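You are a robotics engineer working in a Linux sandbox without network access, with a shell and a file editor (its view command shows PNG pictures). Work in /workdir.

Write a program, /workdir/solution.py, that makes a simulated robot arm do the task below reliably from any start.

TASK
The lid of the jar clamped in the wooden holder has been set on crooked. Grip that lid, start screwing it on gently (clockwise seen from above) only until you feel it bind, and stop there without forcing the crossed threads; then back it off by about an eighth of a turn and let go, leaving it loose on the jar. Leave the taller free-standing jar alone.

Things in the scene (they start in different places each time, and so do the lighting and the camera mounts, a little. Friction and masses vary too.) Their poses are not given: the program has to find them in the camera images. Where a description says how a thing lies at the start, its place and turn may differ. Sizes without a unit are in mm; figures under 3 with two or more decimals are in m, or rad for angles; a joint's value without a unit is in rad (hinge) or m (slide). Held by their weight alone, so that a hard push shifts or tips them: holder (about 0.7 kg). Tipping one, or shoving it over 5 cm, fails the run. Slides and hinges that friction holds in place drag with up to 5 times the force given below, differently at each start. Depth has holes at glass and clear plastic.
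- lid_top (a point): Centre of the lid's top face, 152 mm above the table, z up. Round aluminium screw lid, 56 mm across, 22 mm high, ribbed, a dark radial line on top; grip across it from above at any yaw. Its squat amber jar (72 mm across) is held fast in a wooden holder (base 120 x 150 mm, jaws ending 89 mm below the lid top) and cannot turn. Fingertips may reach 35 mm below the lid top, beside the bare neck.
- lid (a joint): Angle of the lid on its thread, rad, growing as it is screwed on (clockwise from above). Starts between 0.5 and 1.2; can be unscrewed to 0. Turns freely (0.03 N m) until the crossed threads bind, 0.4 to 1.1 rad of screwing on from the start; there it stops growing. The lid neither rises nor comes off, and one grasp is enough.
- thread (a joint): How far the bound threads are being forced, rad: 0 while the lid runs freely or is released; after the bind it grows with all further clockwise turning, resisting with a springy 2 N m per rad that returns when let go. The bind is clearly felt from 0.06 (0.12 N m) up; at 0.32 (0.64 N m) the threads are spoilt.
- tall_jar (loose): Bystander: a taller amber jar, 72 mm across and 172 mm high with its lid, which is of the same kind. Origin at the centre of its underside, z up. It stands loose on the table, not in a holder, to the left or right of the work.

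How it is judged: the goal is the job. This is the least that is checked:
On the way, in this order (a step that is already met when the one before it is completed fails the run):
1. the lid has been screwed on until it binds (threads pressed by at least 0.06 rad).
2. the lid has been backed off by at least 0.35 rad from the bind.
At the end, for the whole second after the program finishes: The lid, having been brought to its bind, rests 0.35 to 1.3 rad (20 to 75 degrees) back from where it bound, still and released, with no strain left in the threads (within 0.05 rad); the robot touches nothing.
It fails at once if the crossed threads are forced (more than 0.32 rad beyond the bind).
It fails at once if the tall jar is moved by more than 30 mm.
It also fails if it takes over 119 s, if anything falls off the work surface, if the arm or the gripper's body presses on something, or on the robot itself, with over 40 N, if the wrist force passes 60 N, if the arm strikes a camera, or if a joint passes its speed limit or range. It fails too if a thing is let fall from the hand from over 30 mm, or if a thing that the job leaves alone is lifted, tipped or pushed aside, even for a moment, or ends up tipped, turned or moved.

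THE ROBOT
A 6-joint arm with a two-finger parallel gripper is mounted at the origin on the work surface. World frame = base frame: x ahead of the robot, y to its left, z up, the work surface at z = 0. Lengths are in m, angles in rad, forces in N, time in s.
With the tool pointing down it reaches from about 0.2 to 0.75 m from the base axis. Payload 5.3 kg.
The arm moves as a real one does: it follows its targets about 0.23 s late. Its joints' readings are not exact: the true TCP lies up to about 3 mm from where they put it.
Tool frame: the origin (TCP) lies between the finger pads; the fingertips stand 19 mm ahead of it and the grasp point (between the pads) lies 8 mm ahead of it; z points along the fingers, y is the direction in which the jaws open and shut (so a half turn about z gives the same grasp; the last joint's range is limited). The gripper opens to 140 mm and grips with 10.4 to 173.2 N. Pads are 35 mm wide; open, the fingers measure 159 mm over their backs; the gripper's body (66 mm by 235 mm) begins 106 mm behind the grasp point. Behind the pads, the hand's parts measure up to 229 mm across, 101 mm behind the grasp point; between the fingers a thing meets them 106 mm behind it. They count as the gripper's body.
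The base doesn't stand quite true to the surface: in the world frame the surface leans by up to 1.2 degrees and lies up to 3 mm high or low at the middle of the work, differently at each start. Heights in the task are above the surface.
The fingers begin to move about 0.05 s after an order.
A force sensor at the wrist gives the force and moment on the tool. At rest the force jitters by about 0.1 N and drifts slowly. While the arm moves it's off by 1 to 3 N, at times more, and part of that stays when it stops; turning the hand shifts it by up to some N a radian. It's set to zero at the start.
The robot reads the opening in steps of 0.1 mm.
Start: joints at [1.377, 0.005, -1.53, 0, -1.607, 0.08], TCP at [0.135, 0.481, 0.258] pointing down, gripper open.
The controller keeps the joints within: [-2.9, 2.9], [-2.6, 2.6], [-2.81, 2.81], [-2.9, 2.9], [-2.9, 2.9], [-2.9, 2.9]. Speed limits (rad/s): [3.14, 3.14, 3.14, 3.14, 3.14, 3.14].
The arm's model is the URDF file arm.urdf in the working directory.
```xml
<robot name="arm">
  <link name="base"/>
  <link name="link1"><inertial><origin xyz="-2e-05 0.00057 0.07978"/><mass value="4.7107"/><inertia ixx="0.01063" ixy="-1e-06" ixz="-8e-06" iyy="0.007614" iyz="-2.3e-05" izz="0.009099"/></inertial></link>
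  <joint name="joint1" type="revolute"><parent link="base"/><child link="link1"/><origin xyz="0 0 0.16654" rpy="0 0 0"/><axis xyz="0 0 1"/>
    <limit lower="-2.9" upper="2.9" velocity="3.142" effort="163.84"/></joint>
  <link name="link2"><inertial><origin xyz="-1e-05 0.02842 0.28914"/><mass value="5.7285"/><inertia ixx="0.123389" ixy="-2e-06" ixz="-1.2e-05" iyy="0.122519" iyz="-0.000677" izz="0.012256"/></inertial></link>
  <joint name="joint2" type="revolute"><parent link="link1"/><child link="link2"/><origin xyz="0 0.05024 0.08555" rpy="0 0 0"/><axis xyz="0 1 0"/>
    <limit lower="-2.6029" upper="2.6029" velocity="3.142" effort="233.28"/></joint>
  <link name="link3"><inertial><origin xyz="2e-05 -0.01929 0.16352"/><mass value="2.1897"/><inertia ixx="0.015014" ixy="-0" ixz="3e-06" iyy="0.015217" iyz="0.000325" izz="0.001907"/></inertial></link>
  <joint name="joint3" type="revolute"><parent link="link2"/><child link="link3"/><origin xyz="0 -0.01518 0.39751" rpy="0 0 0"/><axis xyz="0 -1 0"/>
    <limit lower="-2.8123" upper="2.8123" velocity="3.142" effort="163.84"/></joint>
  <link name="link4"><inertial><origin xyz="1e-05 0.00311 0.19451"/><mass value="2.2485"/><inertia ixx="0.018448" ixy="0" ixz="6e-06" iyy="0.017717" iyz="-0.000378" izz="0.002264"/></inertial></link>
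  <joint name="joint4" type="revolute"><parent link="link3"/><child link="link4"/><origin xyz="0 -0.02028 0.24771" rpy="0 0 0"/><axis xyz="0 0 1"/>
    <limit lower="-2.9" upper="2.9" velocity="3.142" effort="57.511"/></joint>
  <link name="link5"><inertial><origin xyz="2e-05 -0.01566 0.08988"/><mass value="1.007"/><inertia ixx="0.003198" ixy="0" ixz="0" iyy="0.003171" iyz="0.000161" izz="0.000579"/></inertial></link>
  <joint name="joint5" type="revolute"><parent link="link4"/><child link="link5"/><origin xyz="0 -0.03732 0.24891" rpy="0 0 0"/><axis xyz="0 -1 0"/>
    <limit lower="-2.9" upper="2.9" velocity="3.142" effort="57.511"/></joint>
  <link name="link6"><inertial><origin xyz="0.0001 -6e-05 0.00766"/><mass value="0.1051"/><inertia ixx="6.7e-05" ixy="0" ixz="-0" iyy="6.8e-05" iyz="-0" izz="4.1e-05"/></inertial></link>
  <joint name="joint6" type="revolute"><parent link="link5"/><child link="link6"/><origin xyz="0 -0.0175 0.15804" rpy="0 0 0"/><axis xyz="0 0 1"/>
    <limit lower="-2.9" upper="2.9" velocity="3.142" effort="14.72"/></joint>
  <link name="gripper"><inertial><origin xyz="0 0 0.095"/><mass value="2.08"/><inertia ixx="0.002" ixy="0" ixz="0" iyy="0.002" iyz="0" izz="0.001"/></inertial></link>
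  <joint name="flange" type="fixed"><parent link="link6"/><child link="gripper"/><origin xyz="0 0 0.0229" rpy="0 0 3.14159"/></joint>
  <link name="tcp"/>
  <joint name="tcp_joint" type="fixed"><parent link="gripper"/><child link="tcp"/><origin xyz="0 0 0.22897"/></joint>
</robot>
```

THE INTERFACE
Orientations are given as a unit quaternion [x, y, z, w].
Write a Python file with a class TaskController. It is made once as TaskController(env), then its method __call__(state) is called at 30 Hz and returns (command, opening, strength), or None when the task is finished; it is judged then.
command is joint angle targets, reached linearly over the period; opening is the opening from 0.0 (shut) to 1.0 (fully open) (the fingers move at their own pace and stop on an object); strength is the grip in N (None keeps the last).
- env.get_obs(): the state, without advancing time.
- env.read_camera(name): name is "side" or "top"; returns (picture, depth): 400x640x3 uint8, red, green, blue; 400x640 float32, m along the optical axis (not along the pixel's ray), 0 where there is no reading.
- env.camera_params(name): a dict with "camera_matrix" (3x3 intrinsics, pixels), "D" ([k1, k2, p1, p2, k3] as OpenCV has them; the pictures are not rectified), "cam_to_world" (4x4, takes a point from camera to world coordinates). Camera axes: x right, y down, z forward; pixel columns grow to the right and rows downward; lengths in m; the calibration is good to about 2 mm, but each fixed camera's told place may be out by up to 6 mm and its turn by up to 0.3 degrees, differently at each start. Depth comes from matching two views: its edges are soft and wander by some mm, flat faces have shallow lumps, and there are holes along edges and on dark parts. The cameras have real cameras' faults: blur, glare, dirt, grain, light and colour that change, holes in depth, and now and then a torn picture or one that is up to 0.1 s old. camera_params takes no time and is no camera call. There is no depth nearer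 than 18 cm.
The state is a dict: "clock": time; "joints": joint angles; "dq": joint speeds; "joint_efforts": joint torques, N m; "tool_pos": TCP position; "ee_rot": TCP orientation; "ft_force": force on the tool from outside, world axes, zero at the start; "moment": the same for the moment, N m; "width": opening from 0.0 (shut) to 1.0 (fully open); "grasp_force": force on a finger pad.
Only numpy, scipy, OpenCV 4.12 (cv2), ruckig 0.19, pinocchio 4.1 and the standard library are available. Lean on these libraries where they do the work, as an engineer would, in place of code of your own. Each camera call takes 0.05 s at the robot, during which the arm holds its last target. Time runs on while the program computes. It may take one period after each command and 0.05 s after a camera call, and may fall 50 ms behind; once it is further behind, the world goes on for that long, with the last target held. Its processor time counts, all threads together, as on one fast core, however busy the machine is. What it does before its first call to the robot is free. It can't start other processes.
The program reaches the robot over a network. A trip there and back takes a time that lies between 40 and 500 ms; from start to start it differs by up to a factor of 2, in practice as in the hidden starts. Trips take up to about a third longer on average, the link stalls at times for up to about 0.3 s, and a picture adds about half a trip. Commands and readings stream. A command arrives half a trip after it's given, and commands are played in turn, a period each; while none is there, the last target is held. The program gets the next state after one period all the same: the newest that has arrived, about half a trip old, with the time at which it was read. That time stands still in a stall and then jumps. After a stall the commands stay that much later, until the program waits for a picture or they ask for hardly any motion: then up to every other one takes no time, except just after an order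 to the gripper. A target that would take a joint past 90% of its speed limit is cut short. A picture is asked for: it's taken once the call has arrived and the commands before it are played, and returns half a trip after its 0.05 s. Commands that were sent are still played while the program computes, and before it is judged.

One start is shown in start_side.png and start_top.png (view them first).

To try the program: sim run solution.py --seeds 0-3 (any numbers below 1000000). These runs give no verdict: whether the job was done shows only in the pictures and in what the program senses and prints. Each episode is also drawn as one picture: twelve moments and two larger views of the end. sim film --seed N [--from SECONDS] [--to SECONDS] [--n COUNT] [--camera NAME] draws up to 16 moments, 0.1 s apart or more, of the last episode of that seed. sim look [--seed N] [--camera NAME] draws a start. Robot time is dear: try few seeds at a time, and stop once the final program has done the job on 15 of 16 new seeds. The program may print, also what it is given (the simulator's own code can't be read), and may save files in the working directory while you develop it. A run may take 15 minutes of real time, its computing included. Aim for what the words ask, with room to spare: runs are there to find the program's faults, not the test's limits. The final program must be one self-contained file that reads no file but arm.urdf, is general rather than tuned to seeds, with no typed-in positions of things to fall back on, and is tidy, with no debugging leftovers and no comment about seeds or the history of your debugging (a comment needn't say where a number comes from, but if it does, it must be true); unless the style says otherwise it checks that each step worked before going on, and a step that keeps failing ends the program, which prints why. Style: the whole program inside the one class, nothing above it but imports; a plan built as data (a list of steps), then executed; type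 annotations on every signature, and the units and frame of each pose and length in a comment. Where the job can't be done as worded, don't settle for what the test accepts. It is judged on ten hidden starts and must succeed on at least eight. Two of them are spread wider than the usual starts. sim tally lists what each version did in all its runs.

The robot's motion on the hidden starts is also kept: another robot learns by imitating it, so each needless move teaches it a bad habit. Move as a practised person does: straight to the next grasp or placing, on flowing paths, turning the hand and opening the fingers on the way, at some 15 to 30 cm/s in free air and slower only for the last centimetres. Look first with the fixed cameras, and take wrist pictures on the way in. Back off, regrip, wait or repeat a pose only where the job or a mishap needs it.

View /workdir/start_side.png

View /workdir/start_top.png

```bash
cd /workdir; ls -la; cat arm.urdf | head -50; sim --help; sim run --help; nproc
```

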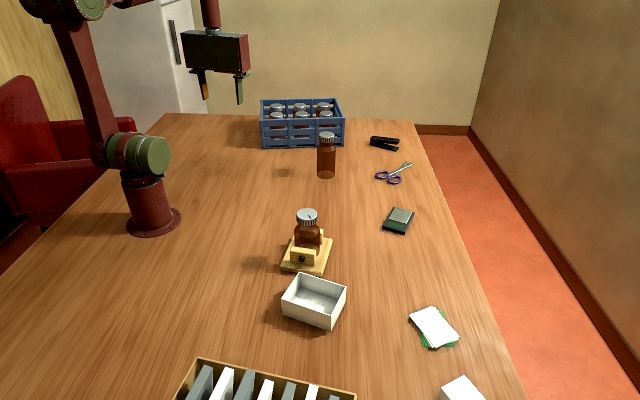

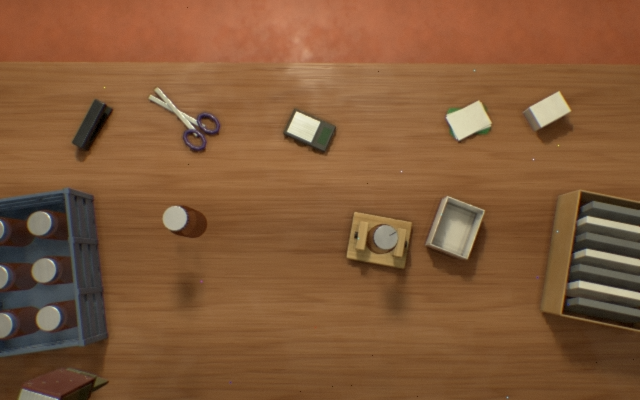

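```text
total 676
drwxr-xr-x  3 agent agent   4096 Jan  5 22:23 .
drwxr-xr-x 23 root  root    4096 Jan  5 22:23 ..
-rw-r--r--  1 agent agent   3051 Jan  1  1970 arm.urdf
drwxr-xr-x  2 agent agent   4096 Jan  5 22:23 pics
-rw-r--r--  1 agent agent 361499 Jan  1  1970 start_side.png
-rw-r--r--  1 agent agent 307308 Jan  1  1970 start_top.png
<robot name="arm">
  <link name="base"/>
  <link name="link1"><inertial><origin xyz="-2e-05 0.00057 0.07978"/><mass value="4.7107"/><inertia ixx="0.01063" ixy="-1e-06" ixz="-8e-06" iyy="0.007614" iyz="-2.3e-05" izz="0.009099"/></inertial></link>
  <joint name="joint1" type="revolute"><parent link="base"/><child link="link1"/><origin xyz="0 0 0.16654" rpy="0 0 0"/><axis xyz="0 0 1"/>
    <limit lower="-2.9" upper="2.9" velocity="3.142" effort="163.84"/></joint>
  <link name="link2"><inertial><origin xyz="-1e-05 0.02842 0.28914"/><mass value="5.7285"/><inertia ixx="0.123389" ixy="-2e-06" ixz="-1.2e-05" iyy="0.122519" iyz="-0.000677" izz="0.012256"/></inertial></link>
  <joint name="joint2" type="revolute"><parent link="link1"/><child link="link2"/><origin xyz="0 0.05024 0.08555" rpy="0 0 0"/><axis xyz="0 1 0"/>
    <limit lower="-2.6029" upper="2.6029" velocity="3.142" effort="233.28"/></joint>
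  <link name="link3"><inertial><origin xyz="2e-05 -0.01929 0.16352"/><mass value="2.1897"/><inertia ixx="0.015014" ixy="-0" ixz="3e-06" iyy="0.015217" iyz="0.000325" izz="0.001907"/></inertial></link>
  <joint name="joint3" type="revolute"><parent link="link2"/><child link="link3"/><origin xyz="0 -0.01518 0.39751" rpy="0 0 0"/><axis xyz="0 -1 0"/>
    <limit lower="-2.8123" upper="2.8123" velocity="3.142" effort="163.84"/></joint>
  <link name="link4"><inertial><origin xyz="1e-05 0.00311 0.19451"/><mass value="2.2485"/><inertia ixx="0.018448" ixy="0" ixz="6e-06" iyy="0.017717" iyz="-0.000378" izz="0.002264"/></inertial></link>
  <joint name="joint4" type="revolute"><parent link="link3"/><child link="link4"/><origin xyz="0 -0.02028 0.24771" rpy="0 0 0"/><axis xyz="0 0 1"/>
    <limit lower="-2.9" upper="2.9" velocity="3.142" effort="57.511"/></joint>
  <link name="link5"><inertial><origin xyz="2e-05 -0.01566 0.08988"/><mass value="1.007"/><inertia ixx="0.003198" ixy="0" ixz="0" iyy="0.003171" iyz="0.000161" izz="0.000579"/></inertial></link>
  <joint name="joint5" type="revolute"><parent link="link4"/><child link="link5"/><origin xyz="0 -0.03732 0.24891" rpy="0 0 0"/><axis xyz="0 -1 0"/>
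    <limit lower="-2.9" upper="2.9" velocity="3.142" effort="57.511"/></joint>
  <link name="link6"><inertial><origin xyz="0.0001 -6e-05 0.00766"/><mass value="0.1051"/><inertia ixx="6.7e-05" ixy="0" ixz="-0" iyy="6.8e-05" iyz="-0" izz="4.1e-05"/></inertial></link>
  <joint name="joint6" type="revolute"><parent link="link5"/><child link="link6"/><origin xyz="0 -0.0175 0.15804" rpy="0 0 0"/><axis xyz="0 0 1"/>
    <limit lower="-2.9" upper="2.9" velocity="3.142" effort="14.72"/></joint>
  <link name="gripper"><inertial><origin xyz="0 0 0.095"/><mass value="2.08"/><inertia ixx="0.002" ixy="0" ixz="0" iyy="0.002" iyz="0" izz="0.001"/></inertial></link>
  <joint name="flange" type="fixed"><parent link="link6"/><child link="gripper"/><origin xyz="0 0 0.0229" rpy="0 0 3.14159"/></joint>
  <link name="tcp"/>
  <joint name="tcp_joint" type="fixed"><parent link="gripper"/><child link="tcp"/><origin xyz="0 0 0.22897"/></joint>
</robot>usage: sim [-h] {run,look,film,tally} ...

positional arguments:
  {run,look,film,tally}

options:
  -h, --help            show this help message and exit
usage: sim run [-h] [--seeds SEEDS] [--film] program

positional arguments:
  program

options:
  -h, --help     show this help message and exit
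  --seeds SEEDS
  --film
4
```

```bash
cd /workdir; mkdir -p dev; cat > dev/cap.py <<'E'
import numpy as np, pickle, time, os
class TaskController:
    def __init__(s, env):
        s.env=env
        d={'obs':env.get_obs()}
        for n in ('top','side'):
            d[n]=[env.read_camera(n) for _ in range(3)]
            d[n+'_p']=env.camera_params(n)
        d['obs2']=env.get_obs()
        k=abs(hash(d['top_p']['cam_to_world'].tobytes() if hasattr(d['top_p']['cam_to_world'],'tobytes') else str(d['top_p'])))%100000
        pickle.dump(d,open(f'/workdir/dev/cap_{k}.pkl','wb'))
        print('saved',k,d['obs'],d['obs2']['clock'],d['top_p'],d['side_p'])
    def __call__(s,st): return None
E
sim run dev/cap.py --seeds 0-1; ls dev pics; sim look --help
```

```text
seed 0: ran (6.76 s)
  peaks (forces smoothed over 0.04 s; joint_speed as a share of its limit): {'wrist_N': 0.09, 'joint_speed': 0.0}
  printed:
    saved 8389 {'clock': 0.0, 'joints': array([ 1.37718279e+00,  5.59546496e-03, -1.53020748e+00,  1.73352576e-04,
           -1.60669058e+00,  8.01527549e-02]), 'dq': array([ 0.00065649, -0.00028769, -0.0005488 , -0.00018816, -0.00082382,
            0.00029957]), 'joint_efforts': array([-1.56845832e-02, -2.90670147e+01,  3.42578061e+01, -1.68409975e+00,
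           -1.19395057e-01,  1.31078614e-02]), 'tool_pos': array([0.1350734 , 0.48117284, 0.25704932]), 'ee_rot': array([ 7.96979671e-01,  6.04005955e-01, -3.93733664e-04,  2.35310241e-04]), 'ft_force': array([0., 0., 0.]), 'moment': array([-3.95879187e-05, -5.57014664e-04,  3.36943963e-04]), 'grasp_force': 0.0, 'width': 1.0003706343549537} 5.1 {'camera_matrix': array([[512.11111111,   0.        , 324.94444444],
           [  0.        , 512.11111111, 211.94444444],
           [  0.        ,   0.        ,   1.        ]]), 'D': array([-0.0057,  0.    ,  0.    ,  0.    ,  0.    ]), 'cam_to_world': array([[-0.00734559, -0.99481513,  0.1014342 ,  0.44491331],
           [-0.99993085,  0.00823897,  0.00839136, -0.01727776],
           [-0.00918356, -0.10136554, -0.99480686,  1.28771633],
           [ 0.        ,  0.        ,  0.        ,  1.        ]])} {'camera_matrix': array([[385.01666667,   0.        , 322.54444444],
           [  0.        , 385.13333333, 201.27222222],
           [  0.        ,   0.        ,   1.        ]]), 'D': array([ 5.900e-03, -4.444e-02, -1.500e-04, -7.000e-05,  3.001e-02]), 'cam_to_world': array([[ 0.99981619,  0.01564604, -0.01108061,  0.57882177],
           [ 0.01762731, -0.52286961,  0.8522304 , -0.97593525],
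           [ 0.00754031, -0.85226907, -0.5230493 ,  0.70999123],
           [ 0.        ,  0.        ,  0.        ,  1.        ]])}
seed 1: ran (5.9 s)
  peaks (forces smoothed over 0.04 s; joint_speed as a share of its limit): {'wrist_N': 0.12, 'joint_speed': 0.0}
  printed:
    saved 42270 {'clock': 0.0, 'joints': array([ 1.37721305e+00,  5.61084469e-03, -1.53023717e+00,  1.60658711e-04,
           -1.60669263e+00,  8.02110947e-02]), 'dq': array([ 1.19794683e-04,  8.79563889e-05, -4.98944192e-04, -1.29792089e-04,
            5.41436495e-04,  8.93223969e-04]), 'joint_efforts': array([-4.64129559e-01, -3.25357827e+01,  3.43420873e+01, -1.76823671e+00,
            1.74444748e-02,  3.03849717e-02]), 'tool_pos': array([0.13506155, 0.48116372, 0.25702763]), 'ee_rot': array([ 7.96988282e-01,  6.03994576e-01, -4.07075381e-04,  2.55747969e-04]), 'ft_force': array([0., 0., 0.]), 'moment': array([0.00645612, 0.00430383, 0.00243274]), 'grasp_force': 0.0, 'width': 1.0003706343549537} 4.3833 {'camera_matrix': array([[512.11111111,   0.        , 324.94444444],
           [  0.        , 512.11111111, 211.94444444],
           [  0.        ,   0.        ,   1.        ]]), 'D': array([-0.0057,  0.    ,  0.    ,  0.    ,  0.    ]), 'cam_to_world': array([[-2.01182539e-02, -9.95332197e-01,  9.43878891e-02,
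             4.48618764e-01],
           [-9.99796276e-01,  2.01824495e-02, -2.74543709e-04,
             9.06364161e-03],
           [-1.63171661e-03, -9.43741834e-02, -9.95535459e-01,
             1.30807301e+00],
           [ 0.00000000e+00,  0.00000000e+00,  0.00000000e+00,
             1.00000000e+00]])} {'camera_matrix': array([[385.01666667,   0.        , 322.54444444],
           [  0.        , 385.13333333, 201.27222222],
           [  0.        ,   0.        ,   1.        ]]), 'D': array([ 5.900e-03, -4.444e-02, -1.500e-04, -7.000e-05,  3.001e-02]), 'cam_to_world': array([[ 0.9991746 , -0.03475334, -0.02103172,  0.59028489],
           [-0.00131499, -0.54514585,  0.83834019, -0.95283838],
           [-0.04060048, -0.83762056, -0.54474159,  0.73308174],
           [ 0.        ,  0.        ,  0.        ,  1.        ]])}
2 run
dev:
cap.py
cap_42270.pkl
cap_8389.pkl

pics:
usage: sim look [-h] [--seed SEED] [--camera CAMERA]

options:
  -h, --help       show this help message and exit
  --seed SEED
  --camera CAMERA
```

```bash
cd /workdir; sim run dev/cap.py --seeds 2-7 | grep -E "^seed|saved" | cut -c1-60; cat > dev/view.py <<'E'
import pickle,glob,numpy as np,cv2,os
fs=sorted(glob.glob('dev/cap_*.pkl'),key=os.path.getmtime)
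def cloud(dep,p):
    v,u=np.mgrid[:400,:640]
    n=cv2.undistortPoints(np.stack([u,v],-1).reshape(-1,1,2).astype(np.float64),p['camera_matrix'],p['D']).reshape(400,640,2)
    P=np.dstack([n*dep[...,None],dep]);T=p['cam_to_world']
    return P@T[:3,:3].T+T[:3,3]
if __name__=='__main__':
  for k in range(0,len(fs),4):
    rows=[]
    for f in fs[k:k+4]:
        d=pickle.load(open(f,'rb'));print(f,d['obs2']['clock'])
        im,dep=d['top'][0];P=cloud(dep,d['top_p'])
        h=cv2.applyColorMap(np.clip((P[...,2]+.02)/.22*255,0,255).astype(np.uint8),cv2.COLORMAP_TURBO);h[dep==0]=0
        rows.append(np.hstack([im[...,::-1],h,d['side'][0][0][...,::-1]]))
    cv2.imwrite(f'dev/v{k//4}.png',np.vstack(rows))
E
python3 dev/view.py
```

View /workdir/dev/v0.png

View /workdir/dev/v1.png

```text
seed 2: ran (6.08 s)
    saved 74933 {'clock': 0.0, 'joints': array([ 1.37723215e
seed 3: ran (5.5 s)
    saved 61151 {'clock': 0.0, 'joints': array([ 1.37720179e
seed 4: ran (5.7 s)
    saved 30886 {'clock': 0.0, 'joints': array([ 1.37721551e
seed 5: ran (5.44 s)
    saved 4667 {'clock': 0.0, 'joints': array([ 1.37721480e+
seed 6: ran (6.13 s)
    saved 10673 {'clock': 0.0, 'joints': array([ 1.37718805e
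seed 7: ran (5.67 s)
    saved 97332 {'clock': 0.0, 'joints': array([ 1.37718400e
dev/cap_42270.pkl 4.3833
dev/cap_8389.pkl 5.1
dev/cap_30886.pkl 4.1167
dev/cap_61151.pkl 3.9917
dev/cap_74933.pkl 4.525
dev/cap_4667.pkl 3.95
dev/cap_97332.pkl 4.1333
dev/cap_10673.pkl 4.6083
```

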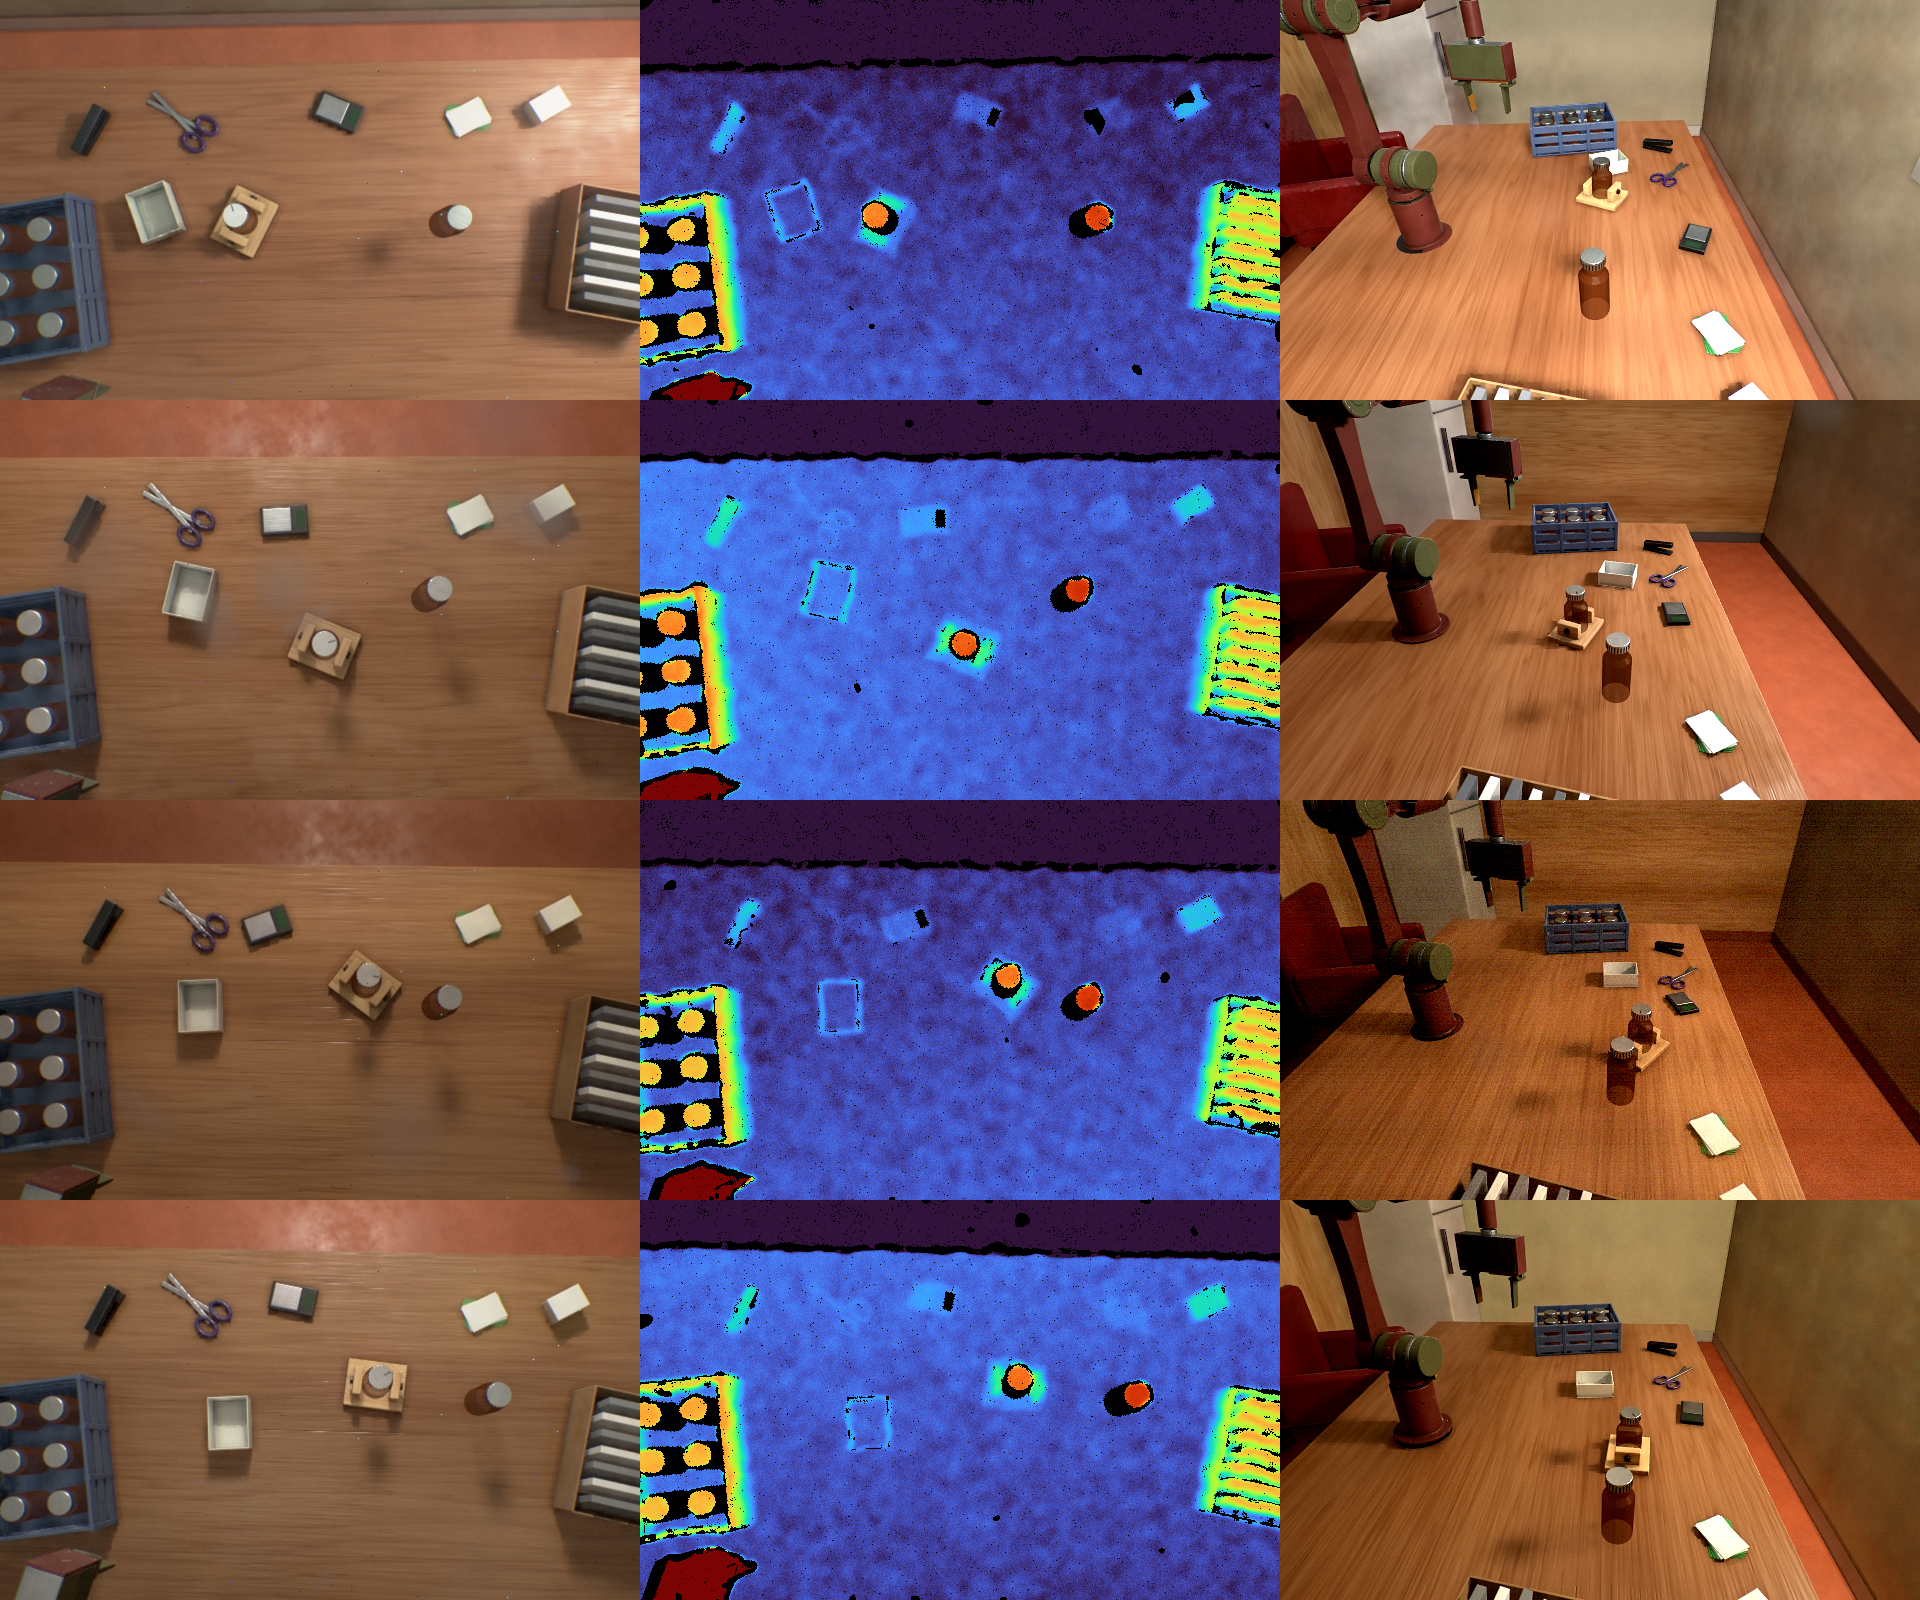

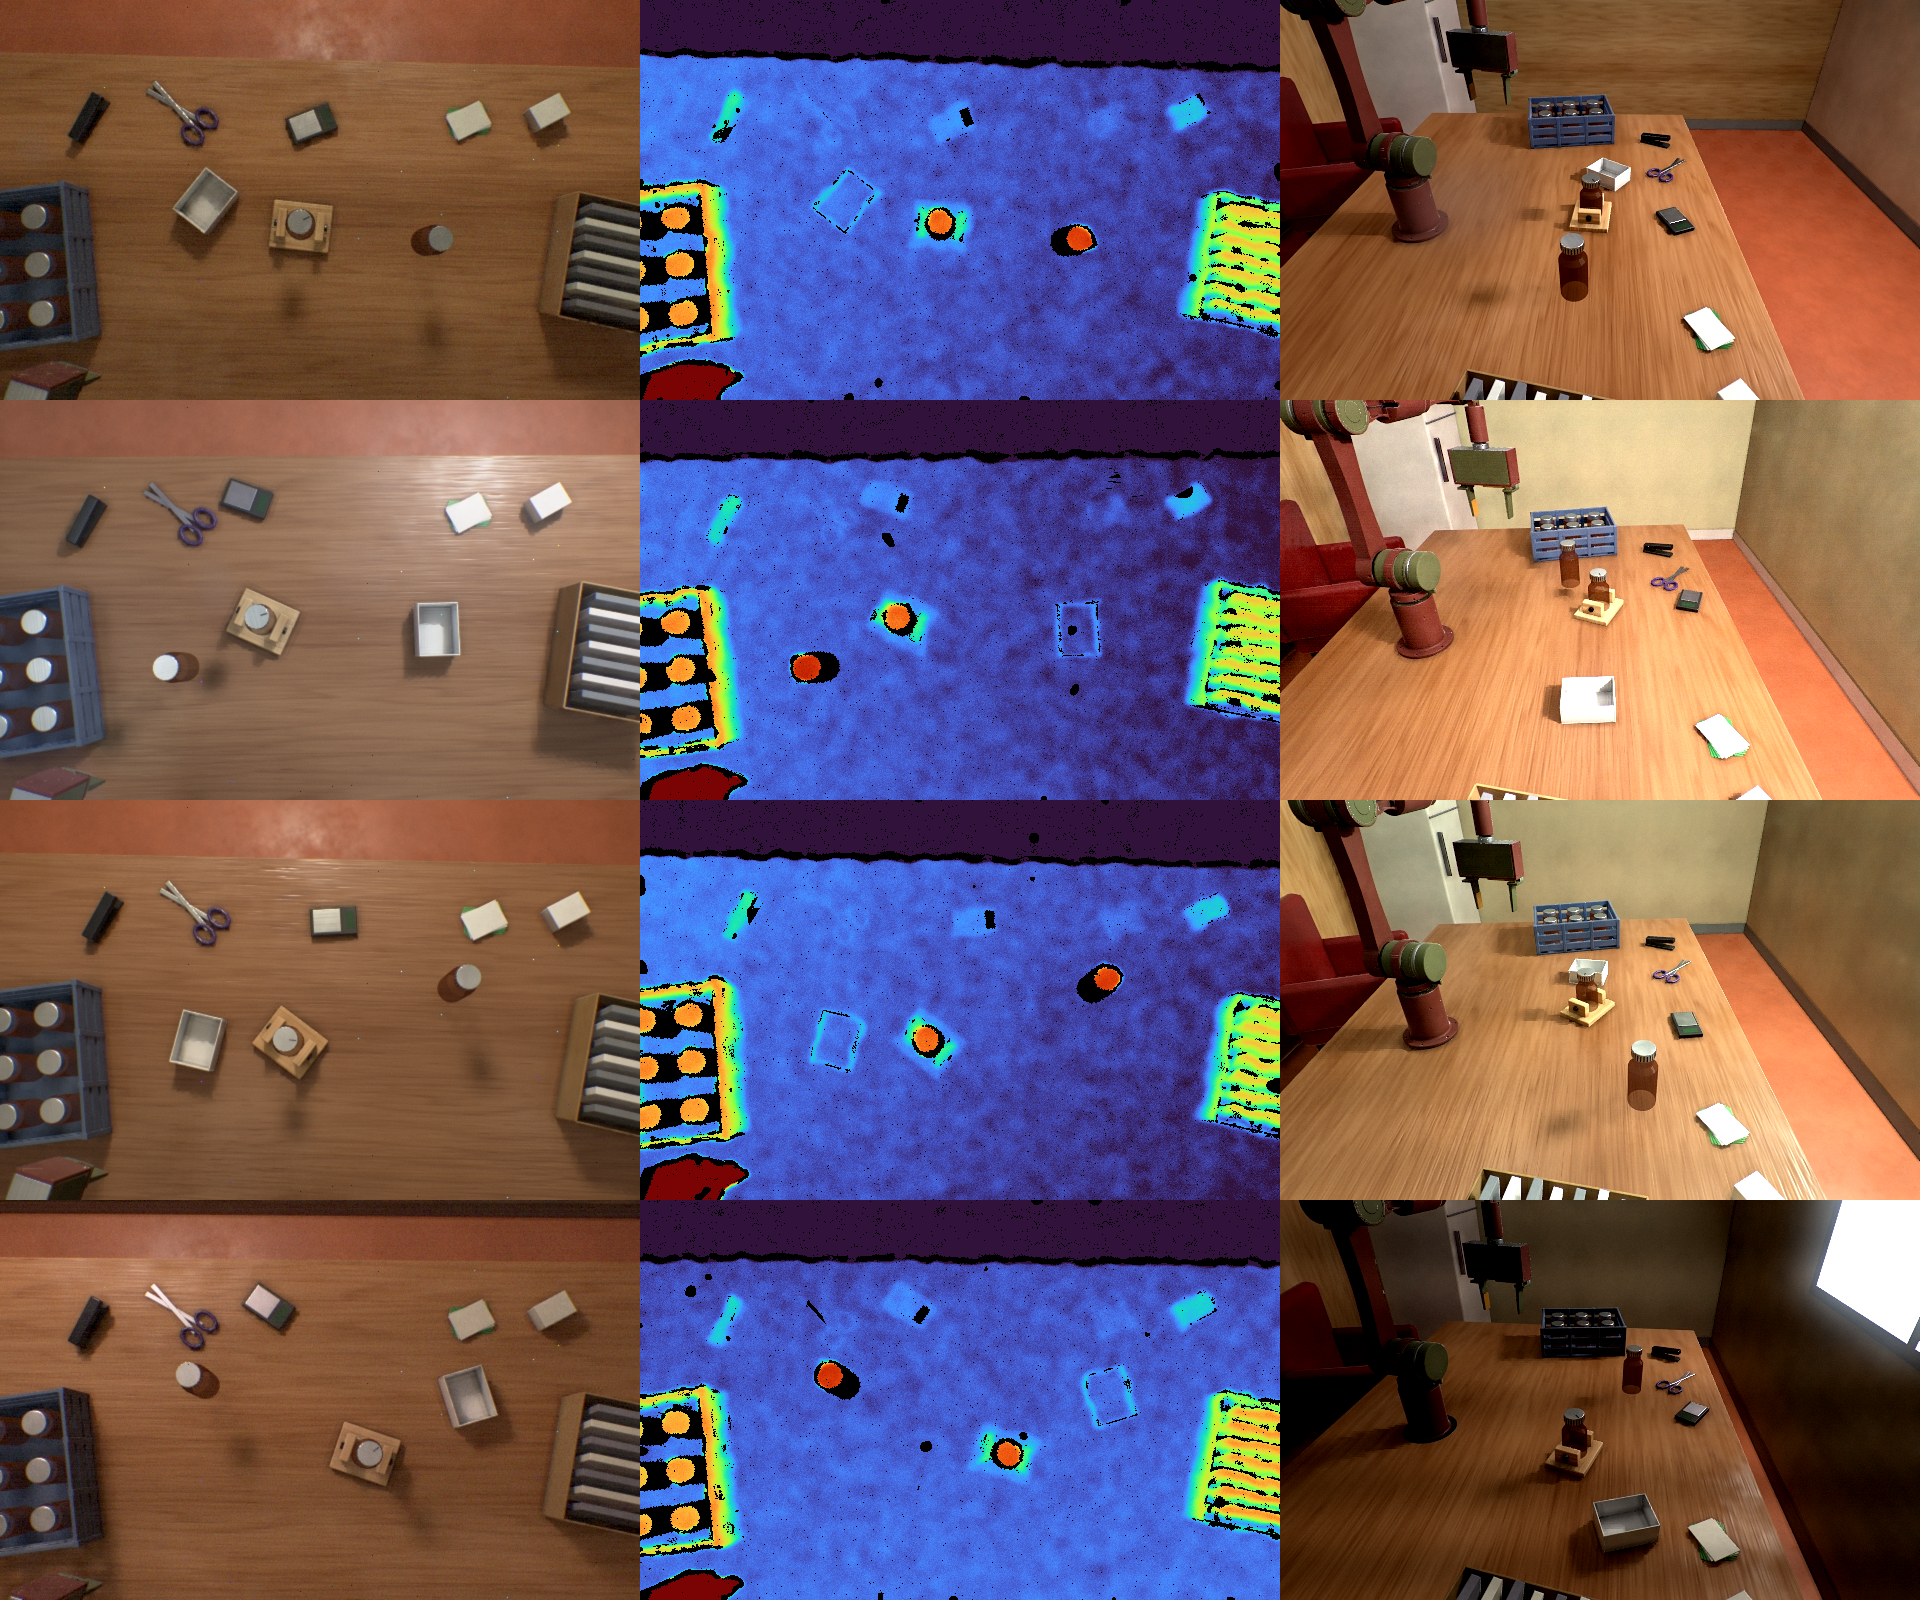

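```bash
cd /workdir; cat > dev/an.py <<'E'
from view import *
from scipy import ndimage as ni
np.set_printoptions(precision=1,suppress=True,linewidth=200)
def plane(P,dep):
    m=(dep>0)&(abs(P[...,2])<.04)&(np.hypot(P[...,0],P[...,1])<.75)&(P[...,0]>.2)
    Q=P[m];A=np.c_[Q[:,:2],np.ones(len(Q))];k=np.ones(len(Q),bool)
    for t in (.015,.008,.006,.006):
        c=np.linalg.lstsq(A[k],Q[k,2],rcond=None)[0];k=abs(A@c-Q[:,2])<t
    return c
def proj(X,p):
    T=np.linalg.inv(p['cam_to_world']);return cv2.projectPoints(np.atleast_2d(X)@T[:3,:3].T+T[:3,3],np.zeros(3),np.zeros(3),p['camera_matrix'],p['D'])[0][:,0]
def crop(im,c,r,s):
    return cv2.resize(cv2.getRectSubPix(im,(2*r+1,2*r+1),(float(round(c[0])),float(round(c[1])))),(s,s),interpolation=cv2.INTER_CUBIC)
if __name__=='__main__':
  cols=[]
  for f in fs:
    d=pickle.load(open(f,'rb'));print(f)
    for n in('top','side'):
      for im,dep in d[n][:2]:
        P=cloud(dep,d[n+'_p']);c=plane(P,dep);H=P[...,2]-P[...,:2]@c[:2]-c[2]
        s=f'{n} lean {np.degrees(c[:2]).round(2).tolist()} z {1e3*(c@[.52,0,1]):.1f}'
        if n=='top':
            L,k=ni.label(ni.binary_opening(ni.binary_closing((H>.12)&(H<.2)&(dep>0)),iterations=2))
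            for i in range(1,k+1):
                m=(L==i)&(dep>0)
                if 200<m.sum()<900:
                    X=P[m].mean(0);h=np.median(H[m])
                    if abs(X[1])<.45: s+=f' | {X*1e3} h{h*1e3:.1f} n{m.sum()}'
                    else: s+=f' ({h*1e3:.0f})'
                    if abs(X[1])<.45 and h<.162: tgt=X
            ti=im;tH=H*(dep>0)
        else:
            m=(dep>0)&(np.linalg.norm(P[...,:2]-tgt[:2],axis=-1)<.05)&(H>.143)
            s+=f' | {P[m].mean(0)*1e3} h{np.median(H[m])*1e3:.1f} n{m.sum()}'
        print('  ',s)
    cm=lambda H:cv2.applyColorMap(np.clip(H/.18*255,0,255).astype(np.uint8),cv2.COLORMAP_TURBO)
    a=proj(tgt,d['top_p'])[0];b=proj(tgt,d['side_p'])[0]
    cols.append(np.vstack([crop(ti[...,::-1].copy(),a,24,240),crop(cm(tH),a,48,240),crop(im[...,::-1].copy(),b,24,240),crop(cm(H*(dep>0)),b,24,240),crop(im[...,::-1].copy(),proj([0,0,.08],d['side_p'])[0],50,240),crop(im[...,::-1].copy(),proj([.135,.481,.35],d['side_p'])[0],50,240)]))
  cv2.imwrite('dev/z.png',np.hstack(cols))
E
python3 dev/an.py
```

View /workdir/dev/z.png

```text
dev/cap_42270.pkl
   top lean [-1.01, 0.19] z -6.2 | [556.4 214.  143.2] h150.1 n483 | [ 539.7 -288.1  162.7] h172.1 n468 (130) (129) (130) (129) (129) (128) (130) (129) (129) (129) (130)
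   top lean [-1.01, 0.21] z -6.2 (128) | [555.7 214.3 143.1] h150.1 n447 | [ 539.7 -288.5  161.4] h171.5 n474 (128) (130) (128) (129) (128) (129) (128) (128) (129)
   side lean [-1.05, -0.18] z -0.8 | [565.3 191.  144. ] h146.3 n59
   side lean [-0.98, -0.14] z -0.5 | [558.7 194.4 144.7] h146.3 n56
dev/cap_8389.pkl
   top lean [-0.04, 0.73] z 4.8 | [ 606.7 -256.1  168.5] h169.3 n426 (128) (129) (129) (130) (128) | [490.2  -5.1 154.2] h150.5 n445 (128) (128) (129) (127) (128) (128) (129)
   top lean [-0.05, 0.75] z 4.9 | [ 607.1 -255.6  168.9] h169.3 n430 (127) (129) (129) (129) (129) | [490.5  -5.6 153.7] h150.2 n430 (129) (128) (130) (128) (128) (129)
   side lean [-0.31, 0.8] z 7.3 | [488.2 -23.9 155.8] h149.4 n126
   side lean [-0.31, 0.81] z 7.6 | [489.6 -23.6 155.7] h148.1 n112
dev/cap_30886.pkl
   top lean [-0.77, -0.23] z -3.0 | [647.1 -85.7 144.7] h151.1 n410 | [ 597.1 -264.1  166.2] h171.7 n471 (128) (129) (127) (129) (129) (129) (128) (129) (129) (130) (128) (129) (130)
   top lean [-0.82, -0.24] z -3.2 | [647.2 -84.7 144.5] h149.9 n392 | [ 596.7 -264.9  166.8] h172.0 n484 (127) (130) (130) (128) (129) (128) (128) (130) (128) (129) (129) (129) (128) (128)
   side lean [-0.82, -0.03] z 3.9 | [650.4 -95.8 151.3] h149.8 n173
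   side lean [-0.77, -0.02] z 4.1 | [650.6 -94.9 152.7] h150.8 n184
dev/cap_61151.pkl
   top lean [1.04, 0.14] z 0.5 | [ 619.6 -103.5  148.7] h147.7 n439 | [ 584.3 -365.4  166.7] h169.0 n475 (131) (129) (129) (128) (130) (130) (126) (128) (127) (127) (128) (129) (127) (129)
   top lean [1.09, 0.18] z 0.4 | [ 620.4 -104.1  151.9] h151.0 n465 | [ 582.5 -365.   167. ] h168.6 n450 (128) (130) (127) (129) (130) (126) (128) (128) (128) (127) (129)
   side lean [1.2, 0.03] z -5.2 | [ 624.1 -114.1  147.6] h151.1 n187
   side lean [1.1, 0.04] z -5.5 | [ 620.4 -114.3  145.4] h149.3 n147
dev/cap_74933.pkl
   top lean [0.34, 0.82] z 0.6 (129) (127) (129) | [539.6  52.3 149.3] h149.0 n431 (128) | [ 505.2 -262.2  163.6] h168.8 n466 (128) (129) (129) (128) (128) (129)
   top lean [0.36, 0.83] z 0.6 (128) (128) (127) | [538.2  52.2 148.8] h148.0 n422 (129) | [ 505.5 -261.6  162.8] h168.6 n444 (127) (128) (128) (130) (127)
   side lean [0.44, 0.89] z -2.3 | [534.5  43.7 148. ] h149.9 n85
   side lean [0.46, 0.89] z -2.2 | [533.4  45.1 148. ] h149.8 n94
dev/cap_4667.pkl
   top lean [0.01, 1.05] z -2.4 (127) (130) | [541.2 149.1 148.7] h149.6 n462 (129) (130) (129) (128) | [431.4 344.1 172.7] h171.0 n549 (128) (129) (129) (129) (129) (130)
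   top lean [-0.01, 1.04] z -2.4 (130) | [541.2 148.2 147.6] h149.3 n439 (129) (129) (129) | [426.6 331.6 173.8] h170.8 n253 (130) (128) (128) (129) (131)
   side lean [-0.01, 1.07] z 2.6 | [538.3 141.1 154.5] h149.1 n92
   side lean [0.01, 1.05] z 2.6 | [541.6 139.6 155.5] h151.0 n108
dev/cap_97332.pkl
   top lean [0.68, 0.9] z -0.8 | [ 634.9 -298.6  163.5] h170.1 n426 (127) (129) (129) (129) (129) | [490.4  99.9 150. ] h150.9 n453 (129) (128) (129) (129) (131) (126) (128) (129) (128)
   top lean [0.74, 0.9] z -0.9 | [ 636.2 -296.7  162.9] h168.7 n438 (127) (129) (129) (129) | [490.6 101.1 150.7] h151.8 n468 (128) (129) (128) (130) (126) (130) (128) (130) (129)
   side lean [0.56, 0.9] z 2.8 | [488.5  91.2 150.8] h147.2 n67
   side lean [0.65, 0.93] z 3.2 | [488.9  91.8 152.9] h149.2 n79
dev/cap_10673.pkl
   top lean [-0.76, -0.05] z 4.4 | [642.8 294.6 168.5] h168.1 n483 (129) (128) (128) (129) (128) | [ 473.2 -106.5  155. ] h151.2 n409 (129) (127) (129) (129) (128) (127)
   top lean [-0.81, -0.04] z 4.2 | [644.1 294.9 168.6] h168.1 n487 (128) (129) (129) (129) (129) | [ 474.4 -107.7  153.2] h149.5 n436 (127) (128) (127) (128) (128) (128)
   side lean [-0.76, 0.13] z -0.4 | [ 479.7 -106.3  151.3] h152.0 n196
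   side lean [-0.66, 0.19] z -0.0 | [ 478.9 -108.   151.8] h152.2 n211
```

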